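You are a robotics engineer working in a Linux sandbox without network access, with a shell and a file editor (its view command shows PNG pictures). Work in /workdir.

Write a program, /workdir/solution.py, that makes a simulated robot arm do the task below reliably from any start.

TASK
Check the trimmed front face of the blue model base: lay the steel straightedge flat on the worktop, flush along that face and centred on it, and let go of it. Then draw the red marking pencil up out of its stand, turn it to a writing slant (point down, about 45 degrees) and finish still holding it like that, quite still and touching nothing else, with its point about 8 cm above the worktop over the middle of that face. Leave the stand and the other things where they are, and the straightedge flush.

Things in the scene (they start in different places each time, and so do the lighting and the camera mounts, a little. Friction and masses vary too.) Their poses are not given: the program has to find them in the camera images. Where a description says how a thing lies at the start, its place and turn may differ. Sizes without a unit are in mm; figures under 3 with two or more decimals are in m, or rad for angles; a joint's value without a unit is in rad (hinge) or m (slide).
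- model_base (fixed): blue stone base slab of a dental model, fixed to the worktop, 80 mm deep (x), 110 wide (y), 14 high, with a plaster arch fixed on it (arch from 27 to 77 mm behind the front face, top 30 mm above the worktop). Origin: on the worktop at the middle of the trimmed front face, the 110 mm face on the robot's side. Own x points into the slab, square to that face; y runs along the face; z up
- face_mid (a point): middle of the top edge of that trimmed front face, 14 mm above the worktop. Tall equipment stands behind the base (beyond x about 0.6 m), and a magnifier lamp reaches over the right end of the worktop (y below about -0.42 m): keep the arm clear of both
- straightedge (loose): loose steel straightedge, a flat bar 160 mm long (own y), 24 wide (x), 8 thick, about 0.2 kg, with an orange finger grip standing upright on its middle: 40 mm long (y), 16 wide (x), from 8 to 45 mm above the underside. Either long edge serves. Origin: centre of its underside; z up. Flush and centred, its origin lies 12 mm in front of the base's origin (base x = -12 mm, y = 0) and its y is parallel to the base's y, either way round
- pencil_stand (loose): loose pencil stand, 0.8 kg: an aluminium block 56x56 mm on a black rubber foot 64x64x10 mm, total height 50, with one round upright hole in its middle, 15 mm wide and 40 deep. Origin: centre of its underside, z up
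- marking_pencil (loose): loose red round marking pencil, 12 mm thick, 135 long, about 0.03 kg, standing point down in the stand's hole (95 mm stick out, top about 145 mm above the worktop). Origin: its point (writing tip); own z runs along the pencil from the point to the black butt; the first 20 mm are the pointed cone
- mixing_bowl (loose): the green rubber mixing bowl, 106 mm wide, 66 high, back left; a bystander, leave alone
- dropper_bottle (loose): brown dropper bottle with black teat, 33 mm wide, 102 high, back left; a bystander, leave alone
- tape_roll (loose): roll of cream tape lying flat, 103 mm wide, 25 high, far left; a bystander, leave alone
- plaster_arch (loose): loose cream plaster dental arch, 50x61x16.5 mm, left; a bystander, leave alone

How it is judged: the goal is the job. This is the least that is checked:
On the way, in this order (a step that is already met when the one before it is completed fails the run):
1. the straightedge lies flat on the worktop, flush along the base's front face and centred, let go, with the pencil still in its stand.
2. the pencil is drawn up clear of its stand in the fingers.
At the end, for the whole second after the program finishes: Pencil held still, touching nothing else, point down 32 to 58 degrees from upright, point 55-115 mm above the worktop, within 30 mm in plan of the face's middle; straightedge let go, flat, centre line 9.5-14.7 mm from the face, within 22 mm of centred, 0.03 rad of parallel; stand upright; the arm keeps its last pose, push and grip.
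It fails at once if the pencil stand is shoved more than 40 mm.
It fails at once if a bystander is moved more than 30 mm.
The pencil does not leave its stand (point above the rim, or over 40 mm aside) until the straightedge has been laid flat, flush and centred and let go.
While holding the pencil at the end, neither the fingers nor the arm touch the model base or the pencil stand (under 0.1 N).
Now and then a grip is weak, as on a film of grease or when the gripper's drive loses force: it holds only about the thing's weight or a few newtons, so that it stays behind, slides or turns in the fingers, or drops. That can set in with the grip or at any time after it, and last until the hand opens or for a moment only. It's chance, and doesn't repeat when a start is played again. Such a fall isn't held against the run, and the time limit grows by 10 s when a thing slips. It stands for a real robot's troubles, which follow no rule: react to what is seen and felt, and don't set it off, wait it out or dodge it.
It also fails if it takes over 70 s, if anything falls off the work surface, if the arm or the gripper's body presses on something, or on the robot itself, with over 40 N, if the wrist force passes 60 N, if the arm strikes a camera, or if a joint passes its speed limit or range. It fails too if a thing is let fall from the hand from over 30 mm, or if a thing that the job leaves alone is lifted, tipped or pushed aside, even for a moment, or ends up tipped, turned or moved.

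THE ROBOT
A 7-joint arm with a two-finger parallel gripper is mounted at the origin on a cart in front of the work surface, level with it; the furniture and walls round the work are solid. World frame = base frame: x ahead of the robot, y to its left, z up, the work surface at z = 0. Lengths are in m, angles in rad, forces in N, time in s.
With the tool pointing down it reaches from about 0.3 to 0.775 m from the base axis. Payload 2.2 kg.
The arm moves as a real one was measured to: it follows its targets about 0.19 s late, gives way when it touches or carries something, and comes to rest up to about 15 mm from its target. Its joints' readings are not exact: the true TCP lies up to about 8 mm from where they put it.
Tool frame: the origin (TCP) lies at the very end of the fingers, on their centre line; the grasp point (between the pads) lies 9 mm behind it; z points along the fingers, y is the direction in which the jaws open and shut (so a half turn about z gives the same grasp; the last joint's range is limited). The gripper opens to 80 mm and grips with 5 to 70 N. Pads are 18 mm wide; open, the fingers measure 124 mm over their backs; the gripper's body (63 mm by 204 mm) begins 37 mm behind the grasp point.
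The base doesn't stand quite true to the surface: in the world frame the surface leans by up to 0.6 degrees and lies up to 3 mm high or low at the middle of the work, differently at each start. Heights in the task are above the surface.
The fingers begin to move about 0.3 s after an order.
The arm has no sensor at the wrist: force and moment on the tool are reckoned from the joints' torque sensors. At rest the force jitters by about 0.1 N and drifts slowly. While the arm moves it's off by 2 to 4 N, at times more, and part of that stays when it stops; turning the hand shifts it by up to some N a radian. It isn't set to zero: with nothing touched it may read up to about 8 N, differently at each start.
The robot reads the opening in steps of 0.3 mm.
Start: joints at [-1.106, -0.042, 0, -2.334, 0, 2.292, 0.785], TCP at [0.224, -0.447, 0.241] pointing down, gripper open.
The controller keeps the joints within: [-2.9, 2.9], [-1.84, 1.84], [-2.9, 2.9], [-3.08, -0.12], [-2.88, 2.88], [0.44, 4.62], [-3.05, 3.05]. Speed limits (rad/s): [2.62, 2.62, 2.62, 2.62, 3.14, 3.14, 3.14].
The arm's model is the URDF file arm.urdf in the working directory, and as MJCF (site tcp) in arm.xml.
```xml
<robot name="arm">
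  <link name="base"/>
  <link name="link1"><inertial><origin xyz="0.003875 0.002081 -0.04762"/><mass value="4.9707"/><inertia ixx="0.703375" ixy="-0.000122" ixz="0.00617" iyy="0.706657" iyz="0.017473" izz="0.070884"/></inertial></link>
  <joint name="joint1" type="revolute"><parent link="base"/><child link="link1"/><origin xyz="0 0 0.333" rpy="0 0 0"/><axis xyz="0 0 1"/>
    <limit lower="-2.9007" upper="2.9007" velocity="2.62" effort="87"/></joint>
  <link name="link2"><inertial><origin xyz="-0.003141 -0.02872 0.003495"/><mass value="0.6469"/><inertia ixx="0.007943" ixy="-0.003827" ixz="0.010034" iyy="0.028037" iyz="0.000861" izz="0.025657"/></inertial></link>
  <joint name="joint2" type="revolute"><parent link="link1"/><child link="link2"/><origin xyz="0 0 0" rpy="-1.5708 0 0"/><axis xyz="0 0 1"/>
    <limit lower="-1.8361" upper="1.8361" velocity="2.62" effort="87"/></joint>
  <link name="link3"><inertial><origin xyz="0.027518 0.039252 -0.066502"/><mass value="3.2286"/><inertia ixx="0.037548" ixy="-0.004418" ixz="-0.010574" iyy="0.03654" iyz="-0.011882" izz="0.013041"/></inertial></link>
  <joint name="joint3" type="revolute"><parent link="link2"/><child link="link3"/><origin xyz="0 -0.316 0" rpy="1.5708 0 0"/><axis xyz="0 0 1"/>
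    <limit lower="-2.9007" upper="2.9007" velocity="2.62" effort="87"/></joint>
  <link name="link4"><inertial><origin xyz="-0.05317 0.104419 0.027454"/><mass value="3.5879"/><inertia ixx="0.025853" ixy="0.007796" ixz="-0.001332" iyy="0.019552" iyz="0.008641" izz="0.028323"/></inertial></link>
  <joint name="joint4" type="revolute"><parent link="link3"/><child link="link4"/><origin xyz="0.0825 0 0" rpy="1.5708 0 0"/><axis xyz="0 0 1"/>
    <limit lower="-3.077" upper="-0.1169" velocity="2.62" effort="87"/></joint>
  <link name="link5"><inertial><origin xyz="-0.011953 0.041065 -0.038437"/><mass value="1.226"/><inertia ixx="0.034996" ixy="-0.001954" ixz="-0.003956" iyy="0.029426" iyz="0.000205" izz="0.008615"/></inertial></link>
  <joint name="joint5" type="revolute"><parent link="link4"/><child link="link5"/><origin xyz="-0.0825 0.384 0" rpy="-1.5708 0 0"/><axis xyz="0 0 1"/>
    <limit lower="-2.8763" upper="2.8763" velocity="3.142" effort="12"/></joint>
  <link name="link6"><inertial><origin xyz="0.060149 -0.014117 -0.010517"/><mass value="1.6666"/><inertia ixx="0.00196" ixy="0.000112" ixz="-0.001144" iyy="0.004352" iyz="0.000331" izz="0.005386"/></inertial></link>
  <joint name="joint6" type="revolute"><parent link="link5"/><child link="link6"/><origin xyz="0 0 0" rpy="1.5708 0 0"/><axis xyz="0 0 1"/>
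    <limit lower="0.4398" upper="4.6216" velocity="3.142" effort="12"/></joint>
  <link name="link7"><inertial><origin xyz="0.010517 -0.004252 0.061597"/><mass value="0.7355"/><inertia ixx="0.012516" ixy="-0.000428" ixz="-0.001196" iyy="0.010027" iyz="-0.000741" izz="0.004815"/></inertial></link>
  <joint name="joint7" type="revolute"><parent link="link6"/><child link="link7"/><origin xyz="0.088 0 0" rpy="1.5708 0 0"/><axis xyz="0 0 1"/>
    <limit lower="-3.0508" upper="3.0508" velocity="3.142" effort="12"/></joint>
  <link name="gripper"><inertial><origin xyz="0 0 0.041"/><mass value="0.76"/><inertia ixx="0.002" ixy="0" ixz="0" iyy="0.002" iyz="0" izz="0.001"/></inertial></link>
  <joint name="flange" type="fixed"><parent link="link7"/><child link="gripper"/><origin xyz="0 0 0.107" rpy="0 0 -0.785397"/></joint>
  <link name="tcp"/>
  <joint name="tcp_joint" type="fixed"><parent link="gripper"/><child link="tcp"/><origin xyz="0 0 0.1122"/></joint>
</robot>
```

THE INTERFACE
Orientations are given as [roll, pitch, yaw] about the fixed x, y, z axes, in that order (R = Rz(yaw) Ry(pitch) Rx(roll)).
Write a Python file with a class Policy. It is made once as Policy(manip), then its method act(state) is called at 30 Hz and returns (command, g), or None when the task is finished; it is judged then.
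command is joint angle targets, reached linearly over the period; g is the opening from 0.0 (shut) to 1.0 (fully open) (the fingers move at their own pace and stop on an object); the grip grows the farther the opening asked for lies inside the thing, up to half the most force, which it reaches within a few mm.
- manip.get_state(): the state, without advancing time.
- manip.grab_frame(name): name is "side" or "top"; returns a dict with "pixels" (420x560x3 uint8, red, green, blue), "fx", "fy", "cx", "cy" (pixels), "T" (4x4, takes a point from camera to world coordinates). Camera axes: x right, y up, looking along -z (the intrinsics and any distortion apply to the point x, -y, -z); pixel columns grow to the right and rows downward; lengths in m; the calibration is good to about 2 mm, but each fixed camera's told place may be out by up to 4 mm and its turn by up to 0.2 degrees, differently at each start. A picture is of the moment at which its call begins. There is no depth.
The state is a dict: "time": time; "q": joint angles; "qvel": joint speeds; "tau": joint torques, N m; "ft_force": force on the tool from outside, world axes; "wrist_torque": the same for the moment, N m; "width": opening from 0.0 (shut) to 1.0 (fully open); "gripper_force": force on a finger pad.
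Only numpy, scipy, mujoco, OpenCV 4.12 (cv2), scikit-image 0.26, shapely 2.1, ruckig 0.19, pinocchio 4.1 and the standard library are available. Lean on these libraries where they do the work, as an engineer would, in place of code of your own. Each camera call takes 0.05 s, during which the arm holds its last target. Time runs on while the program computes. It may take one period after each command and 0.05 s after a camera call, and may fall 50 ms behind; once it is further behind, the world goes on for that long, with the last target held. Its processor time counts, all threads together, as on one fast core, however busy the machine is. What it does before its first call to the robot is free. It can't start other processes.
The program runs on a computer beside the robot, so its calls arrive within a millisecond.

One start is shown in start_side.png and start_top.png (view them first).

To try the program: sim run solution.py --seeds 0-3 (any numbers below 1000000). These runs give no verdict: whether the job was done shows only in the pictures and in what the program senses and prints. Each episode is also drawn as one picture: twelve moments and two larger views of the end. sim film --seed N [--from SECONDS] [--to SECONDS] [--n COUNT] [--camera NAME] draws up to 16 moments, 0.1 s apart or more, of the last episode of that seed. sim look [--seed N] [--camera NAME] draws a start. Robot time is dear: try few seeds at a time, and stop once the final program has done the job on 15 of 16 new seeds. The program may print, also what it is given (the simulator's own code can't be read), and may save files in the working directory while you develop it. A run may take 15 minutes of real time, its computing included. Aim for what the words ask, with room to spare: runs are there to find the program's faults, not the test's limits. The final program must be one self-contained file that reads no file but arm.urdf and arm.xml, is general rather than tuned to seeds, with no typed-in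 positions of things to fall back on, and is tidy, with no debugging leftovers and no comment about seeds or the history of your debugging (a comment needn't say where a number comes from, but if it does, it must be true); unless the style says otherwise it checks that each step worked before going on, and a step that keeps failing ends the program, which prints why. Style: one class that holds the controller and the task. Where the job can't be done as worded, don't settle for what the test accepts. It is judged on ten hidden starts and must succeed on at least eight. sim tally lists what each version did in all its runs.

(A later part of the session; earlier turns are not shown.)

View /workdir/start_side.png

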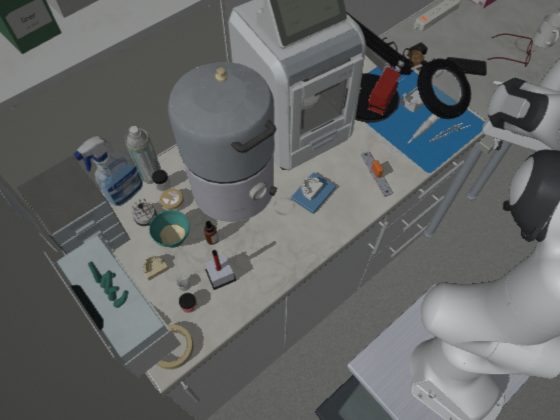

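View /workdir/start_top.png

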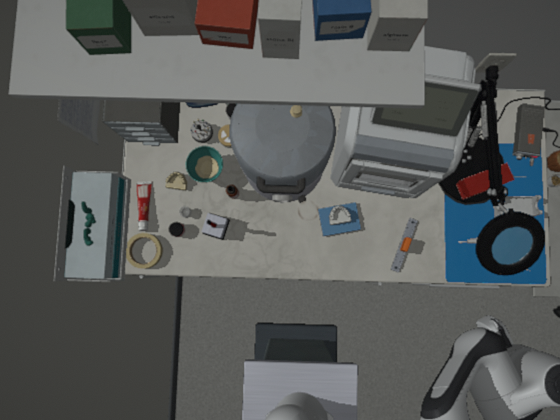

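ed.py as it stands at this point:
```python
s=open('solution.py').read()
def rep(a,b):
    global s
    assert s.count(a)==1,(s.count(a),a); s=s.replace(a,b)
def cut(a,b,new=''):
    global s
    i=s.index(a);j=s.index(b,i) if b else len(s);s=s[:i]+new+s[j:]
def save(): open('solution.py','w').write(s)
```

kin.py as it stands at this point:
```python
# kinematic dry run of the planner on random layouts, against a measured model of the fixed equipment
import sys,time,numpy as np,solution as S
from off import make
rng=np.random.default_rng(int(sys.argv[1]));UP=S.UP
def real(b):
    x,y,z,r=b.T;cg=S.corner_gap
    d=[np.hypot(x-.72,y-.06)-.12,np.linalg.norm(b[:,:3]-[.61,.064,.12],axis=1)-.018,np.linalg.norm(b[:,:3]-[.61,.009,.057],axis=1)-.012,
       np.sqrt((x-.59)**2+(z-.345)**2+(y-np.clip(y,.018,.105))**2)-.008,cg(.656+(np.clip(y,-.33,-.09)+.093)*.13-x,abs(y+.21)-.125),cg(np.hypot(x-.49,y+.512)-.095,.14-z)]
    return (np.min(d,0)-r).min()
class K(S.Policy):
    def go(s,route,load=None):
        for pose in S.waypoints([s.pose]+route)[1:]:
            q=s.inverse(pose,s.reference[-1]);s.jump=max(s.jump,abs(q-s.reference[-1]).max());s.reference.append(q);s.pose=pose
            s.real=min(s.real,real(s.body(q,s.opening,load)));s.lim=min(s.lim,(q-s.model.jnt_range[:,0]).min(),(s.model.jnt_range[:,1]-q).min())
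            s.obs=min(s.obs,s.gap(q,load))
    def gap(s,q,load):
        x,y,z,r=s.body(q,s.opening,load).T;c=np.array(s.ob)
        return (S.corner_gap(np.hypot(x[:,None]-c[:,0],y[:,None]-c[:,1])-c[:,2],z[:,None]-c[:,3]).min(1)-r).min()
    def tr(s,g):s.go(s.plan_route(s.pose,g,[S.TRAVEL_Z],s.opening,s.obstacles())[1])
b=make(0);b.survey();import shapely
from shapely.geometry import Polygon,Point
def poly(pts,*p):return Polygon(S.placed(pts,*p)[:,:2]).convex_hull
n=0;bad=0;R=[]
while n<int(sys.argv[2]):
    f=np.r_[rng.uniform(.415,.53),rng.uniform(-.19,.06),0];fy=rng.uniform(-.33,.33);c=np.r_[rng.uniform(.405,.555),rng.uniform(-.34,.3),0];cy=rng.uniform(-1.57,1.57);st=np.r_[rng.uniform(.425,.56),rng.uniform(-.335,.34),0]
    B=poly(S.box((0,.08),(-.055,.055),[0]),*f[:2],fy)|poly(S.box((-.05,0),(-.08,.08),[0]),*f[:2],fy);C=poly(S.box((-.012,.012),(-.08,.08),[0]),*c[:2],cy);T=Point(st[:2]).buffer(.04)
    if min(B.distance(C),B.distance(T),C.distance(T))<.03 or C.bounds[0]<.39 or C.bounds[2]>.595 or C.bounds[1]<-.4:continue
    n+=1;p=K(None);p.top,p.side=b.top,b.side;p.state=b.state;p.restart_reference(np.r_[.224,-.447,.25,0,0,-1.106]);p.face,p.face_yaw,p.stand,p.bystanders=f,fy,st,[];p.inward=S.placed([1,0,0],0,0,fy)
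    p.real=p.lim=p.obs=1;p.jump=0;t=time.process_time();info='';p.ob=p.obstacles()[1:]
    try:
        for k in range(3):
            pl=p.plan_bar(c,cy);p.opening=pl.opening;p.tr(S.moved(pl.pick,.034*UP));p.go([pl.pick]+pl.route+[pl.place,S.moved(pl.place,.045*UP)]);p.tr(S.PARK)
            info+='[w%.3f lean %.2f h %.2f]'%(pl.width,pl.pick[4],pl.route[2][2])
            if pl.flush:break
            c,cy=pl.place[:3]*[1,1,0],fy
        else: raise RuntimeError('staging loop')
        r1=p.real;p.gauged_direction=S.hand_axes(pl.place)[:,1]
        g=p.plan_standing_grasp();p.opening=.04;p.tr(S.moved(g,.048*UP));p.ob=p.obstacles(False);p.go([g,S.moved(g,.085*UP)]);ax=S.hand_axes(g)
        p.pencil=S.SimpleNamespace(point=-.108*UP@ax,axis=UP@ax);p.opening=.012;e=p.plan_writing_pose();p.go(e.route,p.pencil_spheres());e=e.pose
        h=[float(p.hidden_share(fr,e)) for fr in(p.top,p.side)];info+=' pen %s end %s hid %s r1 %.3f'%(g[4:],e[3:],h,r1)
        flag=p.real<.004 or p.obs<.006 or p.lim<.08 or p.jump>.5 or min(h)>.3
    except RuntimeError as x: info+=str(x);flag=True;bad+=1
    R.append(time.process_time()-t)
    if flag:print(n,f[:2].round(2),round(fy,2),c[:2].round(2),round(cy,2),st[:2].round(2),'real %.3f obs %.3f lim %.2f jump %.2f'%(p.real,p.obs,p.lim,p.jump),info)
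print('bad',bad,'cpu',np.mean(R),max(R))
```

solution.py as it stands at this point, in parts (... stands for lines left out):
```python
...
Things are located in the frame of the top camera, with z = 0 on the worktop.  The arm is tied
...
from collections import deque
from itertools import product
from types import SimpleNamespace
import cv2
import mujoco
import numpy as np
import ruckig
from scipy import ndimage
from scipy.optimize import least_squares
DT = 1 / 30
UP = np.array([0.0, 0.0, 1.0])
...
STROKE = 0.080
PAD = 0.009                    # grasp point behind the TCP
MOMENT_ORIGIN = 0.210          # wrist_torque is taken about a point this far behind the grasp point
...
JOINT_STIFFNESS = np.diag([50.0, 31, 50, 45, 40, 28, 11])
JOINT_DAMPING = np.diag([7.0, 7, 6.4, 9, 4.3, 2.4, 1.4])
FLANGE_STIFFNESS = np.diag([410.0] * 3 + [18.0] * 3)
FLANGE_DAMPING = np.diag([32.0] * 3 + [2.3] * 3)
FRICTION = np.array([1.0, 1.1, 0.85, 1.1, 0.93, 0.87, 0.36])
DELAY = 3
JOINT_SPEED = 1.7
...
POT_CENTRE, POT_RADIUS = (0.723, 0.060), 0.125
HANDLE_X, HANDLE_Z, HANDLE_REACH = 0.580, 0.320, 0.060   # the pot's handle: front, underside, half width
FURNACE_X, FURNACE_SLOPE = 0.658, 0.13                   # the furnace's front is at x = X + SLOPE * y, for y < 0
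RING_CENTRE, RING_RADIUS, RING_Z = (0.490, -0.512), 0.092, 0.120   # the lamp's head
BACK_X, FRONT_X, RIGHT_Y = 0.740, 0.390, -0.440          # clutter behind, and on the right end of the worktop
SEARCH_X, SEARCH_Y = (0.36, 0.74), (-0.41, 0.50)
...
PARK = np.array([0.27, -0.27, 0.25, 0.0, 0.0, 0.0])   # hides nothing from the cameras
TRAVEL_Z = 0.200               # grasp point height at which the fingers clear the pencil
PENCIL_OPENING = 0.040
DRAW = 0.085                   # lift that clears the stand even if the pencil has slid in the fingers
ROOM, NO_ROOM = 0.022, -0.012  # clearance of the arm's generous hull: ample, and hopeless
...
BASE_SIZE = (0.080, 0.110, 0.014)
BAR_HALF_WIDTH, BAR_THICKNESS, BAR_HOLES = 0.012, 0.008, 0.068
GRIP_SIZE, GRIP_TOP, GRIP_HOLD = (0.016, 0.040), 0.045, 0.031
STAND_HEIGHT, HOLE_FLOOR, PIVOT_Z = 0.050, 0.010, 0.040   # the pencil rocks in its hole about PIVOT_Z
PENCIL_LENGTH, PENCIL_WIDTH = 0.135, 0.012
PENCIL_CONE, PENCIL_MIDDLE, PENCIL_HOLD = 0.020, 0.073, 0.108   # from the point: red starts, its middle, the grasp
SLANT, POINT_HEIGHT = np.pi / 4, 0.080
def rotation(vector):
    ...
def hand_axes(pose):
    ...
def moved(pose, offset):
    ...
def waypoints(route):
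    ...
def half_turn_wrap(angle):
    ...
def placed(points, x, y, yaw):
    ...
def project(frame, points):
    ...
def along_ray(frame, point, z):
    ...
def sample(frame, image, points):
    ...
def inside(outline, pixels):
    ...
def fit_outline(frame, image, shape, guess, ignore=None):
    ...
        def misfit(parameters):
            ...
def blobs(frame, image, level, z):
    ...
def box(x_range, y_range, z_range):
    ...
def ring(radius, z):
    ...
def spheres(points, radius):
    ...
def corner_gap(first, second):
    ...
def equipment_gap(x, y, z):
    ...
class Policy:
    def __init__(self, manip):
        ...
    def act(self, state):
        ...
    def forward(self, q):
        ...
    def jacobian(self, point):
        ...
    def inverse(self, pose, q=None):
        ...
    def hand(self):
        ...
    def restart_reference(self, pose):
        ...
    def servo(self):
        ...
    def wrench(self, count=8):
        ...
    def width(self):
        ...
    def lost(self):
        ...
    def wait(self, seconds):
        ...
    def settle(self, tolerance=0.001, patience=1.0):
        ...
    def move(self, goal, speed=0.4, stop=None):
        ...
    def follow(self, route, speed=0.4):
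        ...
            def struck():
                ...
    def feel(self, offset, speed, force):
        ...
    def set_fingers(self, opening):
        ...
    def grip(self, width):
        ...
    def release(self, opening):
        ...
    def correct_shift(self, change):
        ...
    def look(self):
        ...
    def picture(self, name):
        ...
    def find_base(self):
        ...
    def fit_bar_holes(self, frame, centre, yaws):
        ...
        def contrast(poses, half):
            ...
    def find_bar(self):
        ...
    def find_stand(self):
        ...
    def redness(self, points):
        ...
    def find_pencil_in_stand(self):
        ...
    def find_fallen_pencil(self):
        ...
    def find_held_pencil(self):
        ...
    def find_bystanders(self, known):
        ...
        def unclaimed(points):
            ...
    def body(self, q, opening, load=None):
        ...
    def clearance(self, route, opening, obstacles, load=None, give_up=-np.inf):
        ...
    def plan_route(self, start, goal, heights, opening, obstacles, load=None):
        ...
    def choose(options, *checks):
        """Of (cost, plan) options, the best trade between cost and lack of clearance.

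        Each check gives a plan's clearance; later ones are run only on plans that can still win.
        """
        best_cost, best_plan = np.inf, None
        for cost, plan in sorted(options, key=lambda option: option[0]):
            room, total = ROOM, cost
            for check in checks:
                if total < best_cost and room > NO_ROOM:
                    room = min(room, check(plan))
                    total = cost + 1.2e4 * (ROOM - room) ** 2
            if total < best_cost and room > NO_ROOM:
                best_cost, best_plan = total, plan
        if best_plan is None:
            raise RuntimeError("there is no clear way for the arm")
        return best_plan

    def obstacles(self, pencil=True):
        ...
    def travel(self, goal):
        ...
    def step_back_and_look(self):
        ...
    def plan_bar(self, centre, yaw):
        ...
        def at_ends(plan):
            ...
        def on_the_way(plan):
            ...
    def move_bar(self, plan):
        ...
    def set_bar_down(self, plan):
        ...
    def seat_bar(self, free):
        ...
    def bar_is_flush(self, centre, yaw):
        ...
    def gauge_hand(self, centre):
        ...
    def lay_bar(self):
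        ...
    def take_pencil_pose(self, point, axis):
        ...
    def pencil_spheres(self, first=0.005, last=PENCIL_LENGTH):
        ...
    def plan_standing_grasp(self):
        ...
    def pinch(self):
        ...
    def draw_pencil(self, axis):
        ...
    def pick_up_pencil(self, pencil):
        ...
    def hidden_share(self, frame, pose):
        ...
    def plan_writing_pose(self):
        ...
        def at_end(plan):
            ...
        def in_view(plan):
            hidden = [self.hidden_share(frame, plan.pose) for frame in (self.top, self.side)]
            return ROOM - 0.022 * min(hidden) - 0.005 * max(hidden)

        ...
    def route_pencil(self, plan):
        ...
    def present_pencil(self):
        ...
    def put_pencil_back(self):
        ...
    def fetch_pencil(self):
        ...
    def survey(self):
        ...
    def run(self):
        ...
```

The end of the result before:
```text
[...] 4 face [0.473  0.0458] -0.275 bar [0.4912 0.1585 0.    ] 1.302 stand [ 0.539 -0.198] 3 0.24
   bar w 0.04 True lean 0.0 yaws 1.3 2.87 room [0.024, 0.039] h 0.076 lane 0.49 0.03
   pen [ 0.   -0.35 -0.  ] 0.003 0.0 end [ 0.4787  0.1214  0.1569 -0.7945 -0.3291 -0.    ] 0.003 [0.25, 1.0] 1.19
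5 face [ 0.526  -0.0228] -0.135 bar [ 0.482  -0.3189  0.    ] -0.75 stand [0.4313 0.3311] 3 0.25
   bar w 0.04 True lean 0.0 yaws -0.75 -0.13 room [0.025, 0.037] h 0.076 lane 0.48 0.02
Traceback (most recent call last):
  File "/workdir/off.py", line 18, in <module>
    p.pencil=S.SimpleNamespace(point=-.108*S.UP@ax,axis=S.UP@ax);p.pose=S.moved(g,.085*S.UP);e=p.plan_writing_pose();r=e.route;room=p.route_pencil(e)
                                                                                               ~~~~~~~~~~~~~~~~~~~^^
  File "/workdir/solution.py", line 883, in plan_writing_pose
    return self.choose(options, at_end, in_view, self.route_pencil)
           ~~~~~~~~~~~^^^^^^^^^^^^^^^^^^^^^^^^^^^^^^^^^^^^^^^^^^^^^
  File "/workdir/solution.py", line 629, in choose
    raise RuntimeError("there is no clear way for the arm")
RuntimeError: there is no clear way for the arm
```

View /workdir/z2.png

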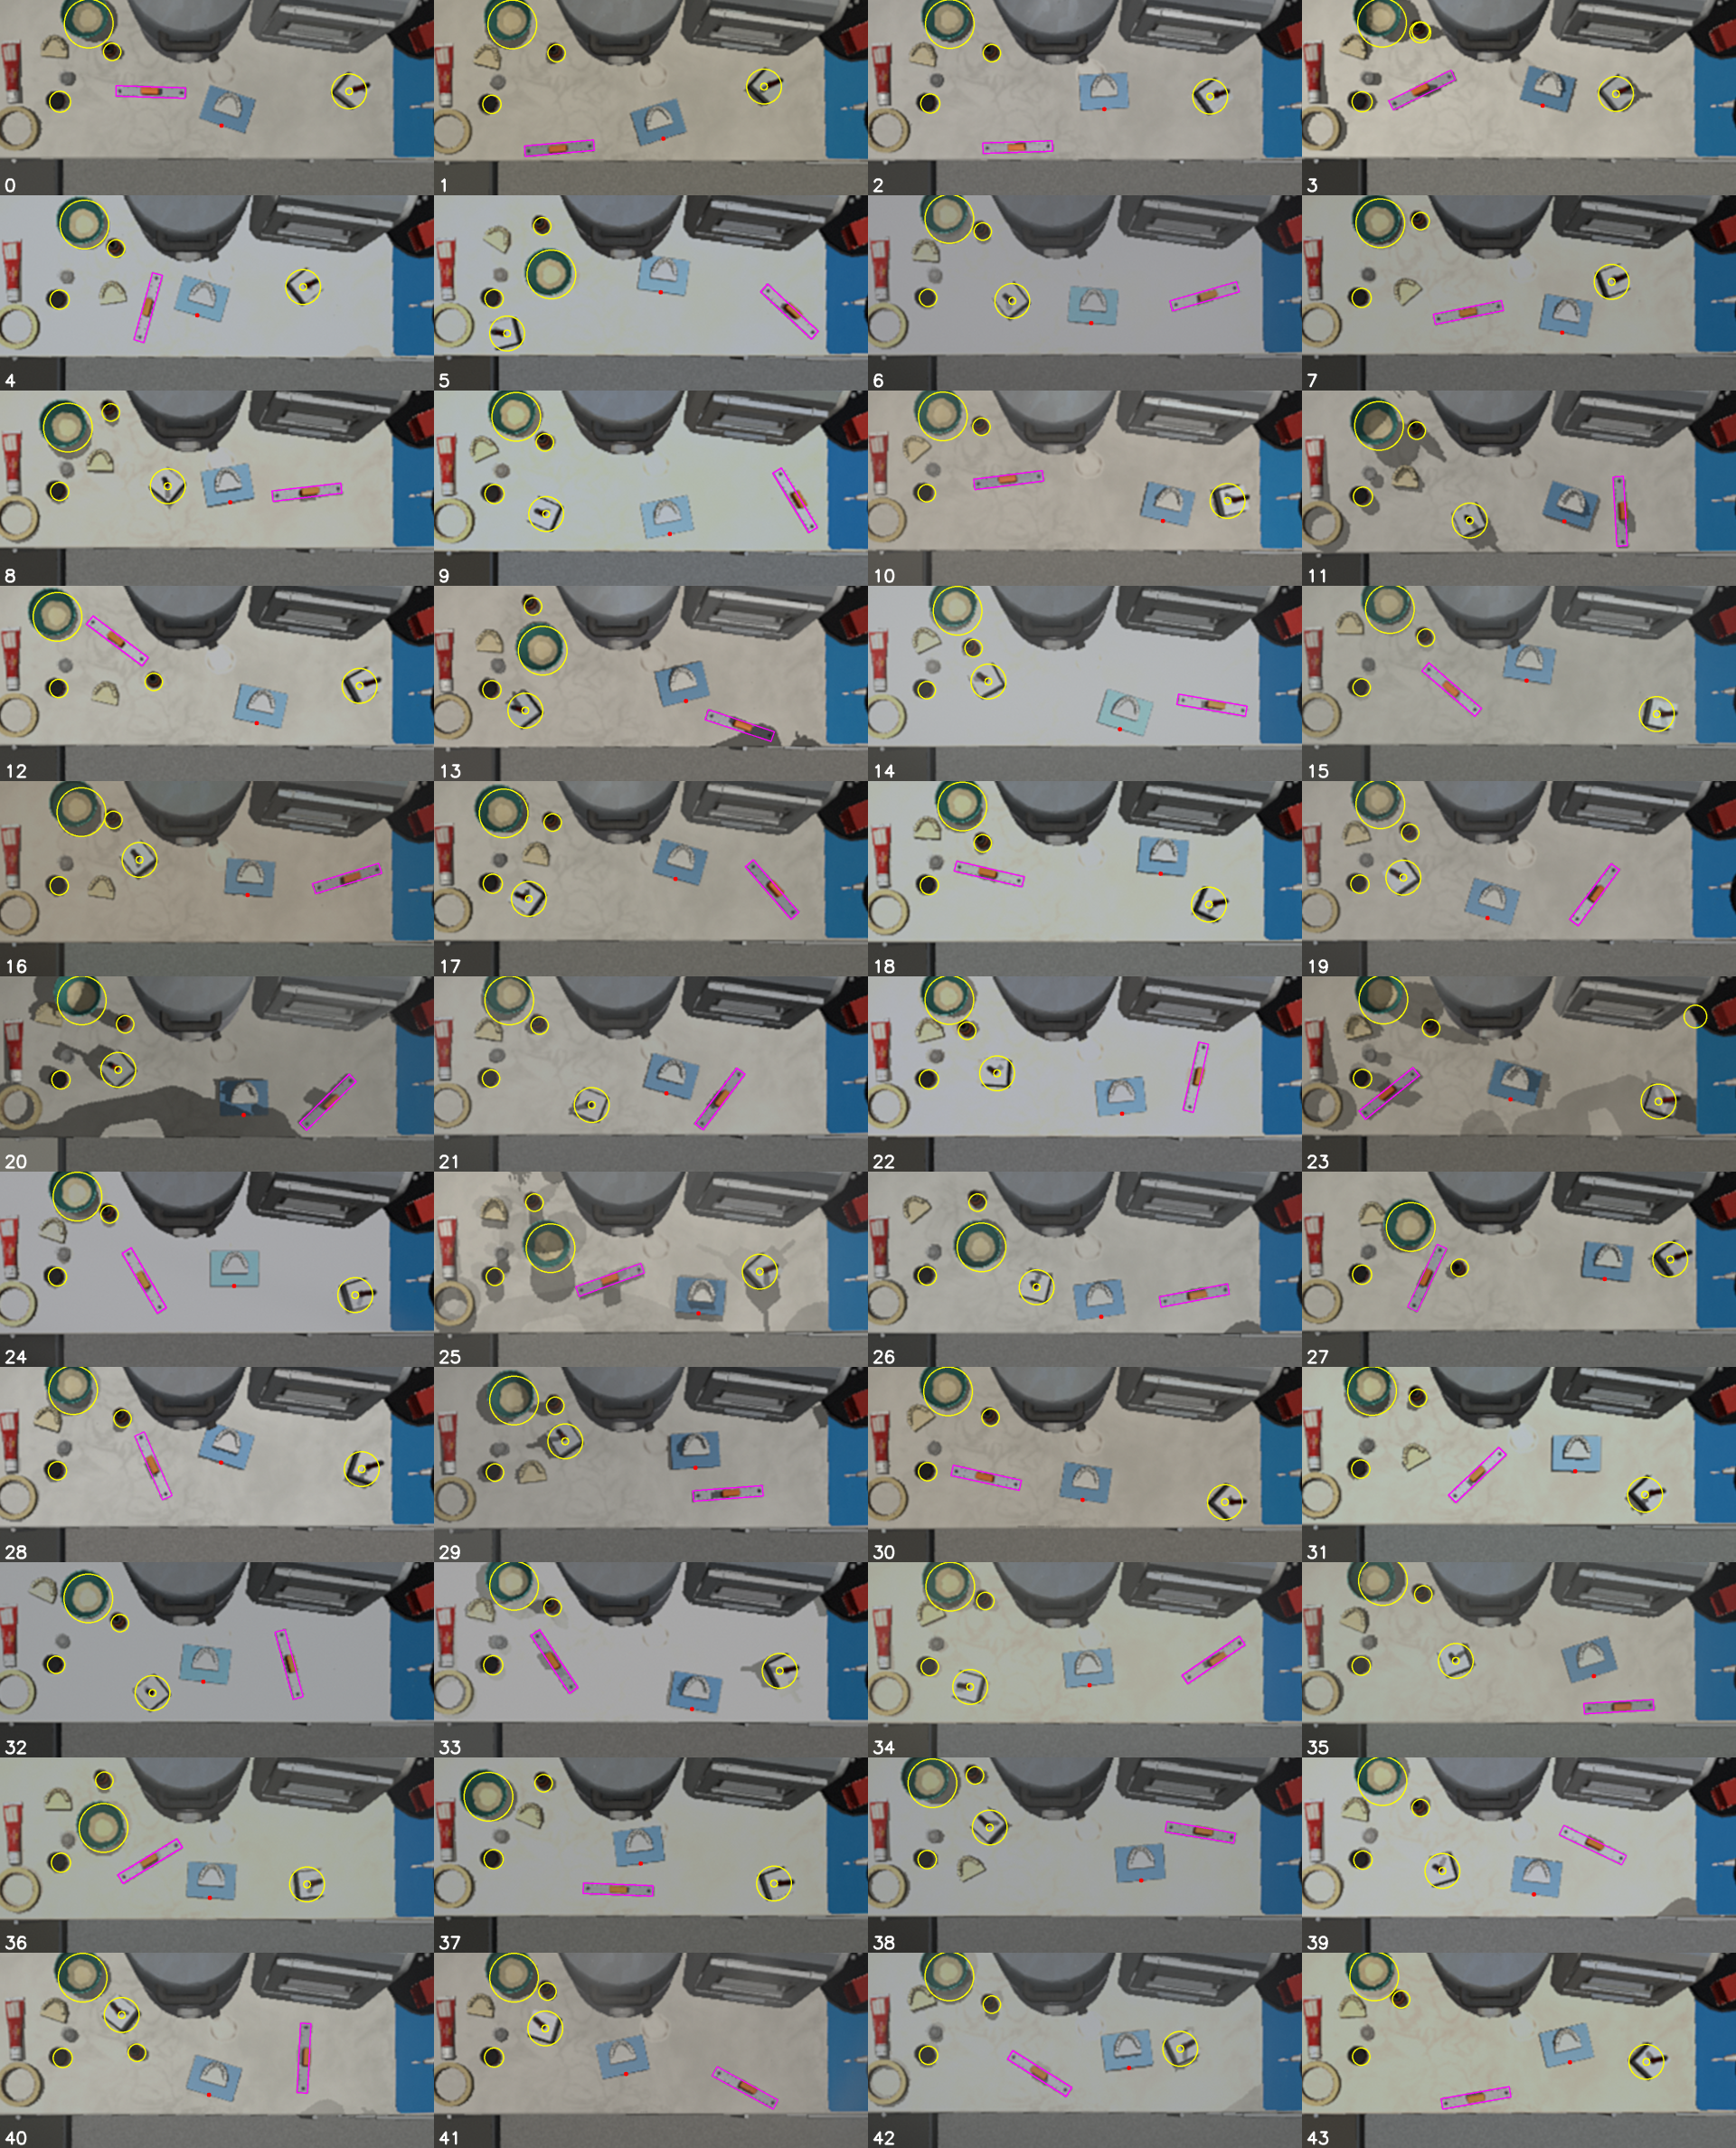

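```bash
cd /workdir; python3 - <<'E'
from ed import rep,cut,save
cut("            room, total = ROOM, cost","        if best_plan is None",'''            for check in checks:
                if cost < best_cost:
                    room = check(plan)
                    cost += 1e4 * max(ROOM - room, 0) ** 2 if room > NO_ROOM else np.inf
            if cost < best_cost:
                best_cost, best_plan = cost, plan
''')
rep("ROOM - 0.022 * min(hidden) - 0.005 * max(hidden)","ROOM - 0.025 * min(hidden) - 0.007 * max(hidden)")
save()
s=open('kin.py').read()
s=s.replace("    n+=1;p=K(None)","    by=[]\n    if sys.argv[1]=='0':\n        b=make(n);b.survey();f,fy,st,by=b.face,b.face_yaw,b.stand,b.bystanders;c,cy=b.find_bar()\n    n+=1;p=K(None)").replace("f,fy,st,[]","f,fy,st,by").replace("if flag:print(n,","if flag or sys.argv[1]=='0':print(n-1,'%.1fs'%R[-1],")
s=s.replace("info+='[w%.3f lean %.2f h %.2f]'%(pl.width,pl.pick[4],pl.route[2][2])","info+='[w%.3f lean %.2f h %.2f turn %.1f]'%(pl.width,pl.pick[4],pl.route[2][2],pl.place[5]-pl.pick[5])").replace("%(g[4:],e[3:],h,r1)","%(g[4:].round(2),e[3:].round(1),h,r1)")
open('kin.py','w').write(s)
E
OMP_NUM_THREADS=1 python3 kin.py 0 44 | sed 's/\[ */[/g; s/  */ /g';OMP_NUM_THREADS=1 python3 kin.py 1 200| sed 's/\[ */[/g; s/  */ /g'
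```

```text
0 0.4s [0.46 -0.01] -0.32 [0.54 0.15] -0.03 [0.54 -0.3 ] real 0.022 obs 0.019 lim 0.30 jump 0.32 [w0.040 lean -0.35 h 0.08 turn -0.3] pen [-0.35 -0.4 ] end [0.8 -0.3 -0.4] hid [0.125, 0.0] r1 0.046
1 0.2s [0.43 -0.03] 0.3 [0.41 0.21] 0.08 [0.55 -0.26] real 0.048 obs 0.019 lim 0.21 jump 0.11 [w0.040 lean 0.00 h 0.08 turn 0.2] pen [-0.35 0.2 ] end [0.8 -0.3 0.2] hid [0.0, 0.0] r1 0.107
2 0.2s [0.5 -0.04] 0.06 [0.41 0.15] 0.03 [0.53 -0.29] real 0.027 obs 0.019 lim 0.24 jump 0.11 [w0.040 lean 0.00 h 0.08 turn 0.0] pen [-0.35 -0. ] end [0.8 -0.3 -0. ] hid [0.0, 0.0] r1 0.065
3 0.2s [0.51 -0.05] -0.27 [0.54 0.22] 0.46 [0.53 -0.22] real 0.023 obs 0.019 lim 0.35 jump 0.27 [w0.040 lean 0.00 h 0.08 turn -0.7] pen [-0.35 -0.2 ] end [0.8 -0.3 -0.2] hid [0.0, 0.0] r1 0.023
4 0.3s [0.47 0.05] -0.27 [0.49 0.16] 1.3 [0.54 -0.2 ] real 0.021 obs 0.019 lim 0.32 jump 0.26 [w0.040 lean 0.00 h 0.08 turn 1.6] pen [-0.35 -0.2 ] end [0.8 -0.3 -0.2] hid [0.125, 0.0] r1 0.021
5 0.7s [0.53 -0.02] -0.13 [0.48 -0.32] -0.75 [0.43 0.33] real 0.022 obs 0.019 lim 0.21 jump 0.25 [w0.040 lean 0.00 h 0.08 turn 0.6] pen [-0.35 -0.2 ] end [0.7 0. -0.2] hid [0.125, 0.0] r1 0.022
6 0.6s [0.46 -0.01] -0.08 [0.52 -0.28] 0.28 [0.51 0.17] real 0.040 obs 0.019 lim 0.24 jump 0.34 [w0.040 lean 0.00 h 0.08 turn -0.4] pen [-0.35 -0.2 ] end [0.8 -0.3 -0.2] hid [0.125, 0.0] r1 0.040
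7 0.2s [0.43 -0.1 ] -0.18 [0.48 0.12] 0.2 [0.55 -0.21] real 0.055 obs 0.019 lim 0.36 jump 0.26 [w0.040 lean 0.00 h 0.08 turn -0.4] pen [-0.35 -0.2 ] end [0.8 -0.3 -0.2] hid [0.0, 0.0] r1 0.055
8 0.2s [0.49 -0.03] 0.19 [0.52 -0.21] 0.12 [0.53 0.11] real 0.038 obs 0.019 lim 0.29 jump 0.26 [w0.040 lean 0.00 h 0.08 turn 0.1] pen [-0.35 0.2 ] end [0.8 -0.3 0.2] hid [0.0, 0.0] r1 0.051
9 0.2s [0.42 -0.04] 0.19 [0.5 -0.33] -1.03 [0.47 0.24] real 0.025 obs 0.019 lim 0.32 jump 0.11 [w0.040 lean 0.00 h 0.08 turn 1.2] pen [0.35 0.2 ] end [0.8 0.3 0.2] hid [0.0, 0.0] r1 0.025
10 0.3s [0.45 -0.18] -0.23 [0.54 0.18] 0.12 [0.5 -0.33] real 0.011 obs 0.019 lim 0.37 jump 0.35 [w0.040 lean 0.00 h 0.08 turn -0.4] pen [-0.35 -0.6 ] end [0.8 -0.3 -0.6] hid [0.0, 0.0] r1 0.011
11 0.7s [0.45 -0.1 ] -0.31 [0.47 -0.23] -1.51 [0.45 0.11] real 0.058 obs 0.019 lim 0.29 jump 0.34 [w0.040 lean 0.00 h 0.08 turn 1.2] pen [-0.35 -0.6 ] end [0.7 0. -0.6] hid [0.0, 0.0] r1 0.058
12 0.4s [0.43 -0.09] -0.21 [0.62 0.23] -0.65 [0.52 -0.33] real 0.023 obs 0.005 lim 0.25 jump 0.30 [w0.040 lean 0.00 h 0.16 turn 0.4] pen [-0.35 -0.8 ] end [0.8 -0.3 -0.8] hid [0.0, 0.0] r1 0.027
13 0.2s [0.48 -0.08] 0.24 [0.43 -0.2 ] -0.32 [0.46 0.29] real 0.038 obs 0.019 lim 0.24 jump 0.25 [w0.040 lean 0.00 h 0.08 turn 0.6] pen [-0.35 0.2 ] end [0.8 -0.3 0.2] hid [0.0, 0.0] r1 0.094
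14 0.4s [0.42 -0.08] -0.3 [0.47 -0.29] -0.17 [0.53 0.22] real 0.023 obs 0.019 lim 0.24 jump 0.32 [w0.040 lean 0.00 h 0.08 turn -0.1] pen [-0.35 -0.2 ] end [0.8 -0.3 0.1] hid [0.0, 0.0] r1 0.023
15 0.2s [0.53 -0.02] -0.16 [0.51 0.15] -0.71 [0.45 -0.32] real 0.017 obs 0.018 lim 0.37 jump 0.15 [w0.040 lean 0.00 h 0.08 turn 0.6] pen [-0.35 -0.2 ] end [0.8 -0.3 -0.2] hid [0.125, 0.0] r1 0.022
16 0.4s [0.49 -0.07] -0.09 [0.53 -0.3 ] 0.3 [0.57 0.18] real 0.017 obs 0.019 lim 0.29 jump 0.33 [w0.040 lean 0.00 h 0.08 turn -0.4] pen [-0.35 -0. ] end [0.8 -0.3 -0.3] hid [0.0, 0.0] r1 0.017
17 0.5s [0.52 -0.06] -0.28 [0.5 -0.28] -0.85 [0.48 0.28] real 0.030 obs 0.019 lim 0.18 jump 0.34 [w0.040 lean 0.00 h 0.08 turn 0.6] pen [-0.35 -0.2 ] end [0.8 -0.3 0.1] hid [0.0, 0.0] r1 0.030
18 0.4s [0.54 -0.17] -0.1 [0.54 0.22] -0.22 [0.47 -0.29] real 0.029 obs 0.013 lim 0.37 jump 0.17 [w0.040 lean 0.00 h 0.08 turn 0.1] pen [-0.35 -0. ] end [0.8 -0.3 -0.6] hid [0.0, 0.0] r1 0.029
19 0.6s [0.43 0.07] -0.29 [0.49 -0.17] 0.93 [0.53 0.27] real 0.057 obs 0.019 lim 0.23 jump 0.25 [w0.040 lean 0.00 h 0.08 turn -1.2] pen [-0.35 -0.2 ] end [0.7 0. -0.2] hid [0.5, 0.0] r1 0.057
20 0.2s [0.43 -0.06] 0.02 [0.46 -0.26] 0.78 [0.53 0.23] real 0.057 obs 0.019 lim 0.25 jump 0.28 [w0.040 lean 0.00 h 0.08 turn -0.8] pen [-0.35 -0. ] end [0.8 -0.3 -0. ] hid [0.0, 0.0] r1 0.057
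21 0.7s [0.48 -0.04] -0.27 [0.47 -0.16] 0.93 [0.45 0.14] real 0.066 obs 0.019 lim 0.21 jump 0.37 [w0.040 lean 0.00 h 0.08 turn -1.2] pen [-0.35 -0.4 ] end [0.7 0. -0.4] hid [0.25, 0.0] r1 0.071
22 1.6s [0.43 -0.09] 0.1 [0.52 -0.26] 1.35 [0.53 0.2 ] real 0.036 obs 0.019 lim 0.14 jump 0.24 [w0.016 lean 0.00 h 0.08 turn -1.2] pen [-0.35 -1.2 ] end [0.6 0.2 -0.9] hid [0.0, 0.0] r1 0.036
23 0.2s [0.47 0.02] -0.25 [0.48 0.3 ] 0.68 [0.46 -0.32] real 0.023 obs 0.019 lim 0.28 jump 0.17 [w0.040 lean 0.00 h 0.08 turn -0.9] pen [-0.35 -0.4 ] end [0.8 -0.3 -0.4] hid [0.125, 0.0] r1 0.079
24 0.2s [0.49 -0.04] 0.0 [0.5 0.17] -1.04 [0.47 -0.32] real 0.023 obs 0.019 lim 0.36 jump 0.21 [w0.040 lean 0.00 h 0.08 turn 1.0] pen [-0.35 -0.4 ] end [0.8 -0.3 -0.4] hid [0.125, 0.0] r1 0.039
25 0.2s [0.42 -0.11] -0.08 [0.5 0.09] 0.34 [0.52 -0.25] real 0.034 obs 0.019 lim 0.36 jump 0.17 [w0.040 lean 0.00 h 0.08 turn -0.4] pen [-0.35 -0. ] end [0.8 -0.3 -0. ] hid [0.0, 0.0] r1 0.034
26 0.5s [0.42 -0.04] 0.14 [0.46 -0.25] 0.19 [0.48 0.11] real 0.040 obs 0.019 lim 0.23 jump 0.25 [w0.040 lean 0.00 h 0.08 turn -0.0] pen [-0.35 -0.4 ] end [0.7 0. -0.4] hid [0.25, 0.0] r1 0.040
27 0.8s [0.5 -0.2] -0.12 [0.51 0.21] 1.13 [0.55 -0.35] real 0.008 obs 0.006 lim 0.35 jump 0.46 [w0.040 lean 0.00 h 0.16 turn -1.2] pen [-0.55 -0.8 ] end [0.8 -0.3 -0.8] hid [0.125, 0.0] r1 0.028
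28 0.4s [0.53 -0.01] -0.31 [0.52 0.15] -1.16 [0.51 -0.33] real 0.019 obs 0.006 lim 0.30 jump 0.27 [w0.040 lean 0.00 h 0.08 turn 0.9] pen [-0.35 -0.8 ] end [0.8 -0.3 -0.8] hid [0.375, 0.0] r1 0.019
29 0.6s [0.52 -0.1 ] 0.07 [0.46 -0.18] 0.08 [0.58 0.2 ] real 0.037 obs 0.019 lim 0.29 jump 0.30 [w0.040 lean 0.00 h 0.08 turn -0.0] pen [-0.35 -0.2 ] end [0.7 0. -0.2] hid [0.0, 0.0] r1 0.074
30 0.2s [0.44 0.01] -0.15 [0.49 0.23] -0.22 [0.44 -0.32] real 0.021 obs 0.019 lim 0.32 jump 0.13 [w0.040 lean 0.00 h 0.08 turn 0.1] pen [-0.35 -0.2 ] end [0.8 -0.3 -0.2] hid [0.0, 0.0] r1 0.079
31 0.4s [0.51 -0.13] -0.02 [0.5 0.1] 0.76 [0.46 -0.29] real 0.011 obs 0.019 lim 0.38 jump 0.14 [w0.040 lean 0.00 h 0.08 turn -0.8] pen [-0.35 -0. ] end [0.8 -0.3 -0.3] hid [0.0, 0.0] r1 0.011
32 0.3s [0.47 0.03] -0.12 [0.51 -0.17] -1.3 [0.45 0.15] real 0.033 obs 0.019 lim 0.21 jump 0.11 [w0.016 lean 0.00 h 0.08 turn 1.2] pen [-0.35 1.4 ] end [0.8 -0.3 0.5] hid [0.0, 0.0] r1 0.033
33 0.2s [0.41 -0.09] -0.16 [0.52 0.22] -0.98 [0.5 -0.3] real 0.024 obs 0.019 lim 0.34 jump 0.19 [w0.040 lean 0.00 h 0.08 turn 0.8] pen [-0.35 -0.2 ] end [0.8 -0.3 -0.2] hid [0.0, 0.0] r1 0.043
34 0.3s [0.47 -0.01] 0.1 [0.52 -0.3 ] 0.6 [0.46 0.26] real 0.027 obs 0.019 lim 0.17 jump 0.30 [w0.040 lean 0.00 h 0.08 turn -0.5] pen [-0.35 -0. ] end [0.8 -0.3 -0. ] hid [0.0, 0.0] r1 0.027
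35 0.3s [0.49 -0.17] 0.3 [0.42 -0.23] 0.06 [0.52 0.15] real 0.050 obs 0.019 lim 0.27 jump 0.27 [w0.040 lean 0.00 h 0.08 turn 0.2] pen [-0.35 0.2 ] end [0.8 -0.3 -0.4] hid [0.0, 0.0] r1 0.079
36 0.2s [0.43 0.02] -0.06 [0.51 0.15] 0.55 [0.46 -0.21] real 0.016 obs 0.019 lim 0.30 jump 0.11 [w0.040 lean 0.00 h 0.08 turn -0.6] pen [0.35 -0. ] end [0.8 0.3 -0. ] hid [0.0, 0.0] r1 0.016
37 0.2s [0.51 0.02] 0.14 [0.45 0.08] -0.04 [0.46 -0.28] real 0.033 obs 0.019 lim 0.34 jump 0.16 [w0.040 lean 0.00 h 0.08 turn 0.2] pen [-0.35 0.2 ] end [0.8 -0.3 0.2] hid [0.0, 0.0] r1 0.041
38 0.5s [0.47 -0.13] 0.09 [0.58 -0.27] -0.17 [0.59 0.22] real 0.024 obs 0.019 lim 0.30 jump 0.34 [w0.040 lean -0.35 h 0.08 turn 0.3] pen [-0.35 -0.2 ] end [0.8 -0.3 -0.2] hid [0.0, 0.0] r1 0.037
39 0.6s [0.43 -0.03] -0.13 [0.55 -0.17] -0.45 [0.49 0.18] real 0.041 obs 0.019 lim 0.22 jump 0.36 [w0.040 lean 0.00 h 0.08 turn 0.3] pen [-0.35 -0.2 ] end [0.8 -0.3 0.1] hid [0.0, 0.0] r1 0.041
40 0.9s [0.42 0.02] -0.29 [0.51 -0.2 ] 1.52 [0.61 0.22] real 0.028 obs 0.019 lim 0.29 jump 0.39 [w0.040 lean 0.00 h 0.08 turn 1.3] pen [-0.35 -0.4 ] end [0.8 -0.3 -0.1] hid [0.125, 0.0] r1 0.032
41 0.2s [0.47 0.06] 0.22 [0.44 -0.22] -0.5 [0.58 0.24] real 0.031 obs 0.019 lim 0.28 jump 0.31 [w0.040 lean 0.00 h 0.08 turn 0.7] pen [-0.35 0.2 ] end [0.8 -0.3 0.2] hid [0.125, 0.0] r1 0.075
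42 0.2s [0.48 -0.1 ] 0.13 [0.47 0.1 ] -0.56 [0.53 -0.22] real 0.018 obs 0.019 lim 0.36 jump 0.17 [w0.040 lean 0.00 h 0.08 turn 0.7] pen [-0.35 0.2 ] end [0.8 -0.3 0.2] hid [0.0, 0.0] r1 0.062
43 0.3s [0.5 -0.12] 0.22 [0.42 0.1 ] 0.17 [0.5 -0.29] real 0.016 obs 0.019 lim 0.27 jump 0.11 [w0.040 lean 0.00 h 0.08 turn 0.0] pen [-0.35 0.2 ] end [0.8 -0.3 -0.1] hid [0.0, 0.0] r1 0.097
bad 0 cpu 0.39059480690909115 1.6116923030000017
16 0.8s [0.46 -0.12] -0.17 [0.55 0.09] -0.11 [0.5 0.24] real 0.032 obs 0.019 lim 0.22 jump 0.52 [w0.040 lean -0.35 h 0.08 turn -0.1] pen [-0.35 -0.2 ] end [0.8 -0.3 -0.2] hid [0.0, 0.0] r1 0.032
93 0.7s [0.46 -0.14] 0.14 [0.55 -0.32] 0.36 [0.49 0.09] real -0.002 obs 0.019 lim 0.24 jump 0.26 [w0.040 lean -0.35 h 0.08 turn -0.2] pen [-0.35 -0.6 ] end [0.7 0. -0.6] hid [0.0, 0.0] r1 -0.002
166 0.3s [0.51 -0.1 ] -0.29 [0.51 -0.31] 0.4 [0.54 0.15] real 0.004 obs 0.019 lim 0.28 jump 0.31 [w0.040 lean 0.00 h 0.08 turn -0.7] pen [-0.35 -0.2 ] end [0.8 -0.3 -0.2] hid [0.0, 0.0] r1 0.004
198 0.5s [0.44 0.06] 0.02 [0.53 -0.31] 0.03 [0.51 0.24] real 0.000 obs 0.019 lim 0.23 jump 0.34 [w0.040 lean 0.00 h 0.08 turn -0.0] pen [-0.35 -0. ] end [0.8 -0.3 -0. ] hid [0.125, 0.0] r1 0.000
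bad 0 cpu 0.3594441259249996 1.437762438
```

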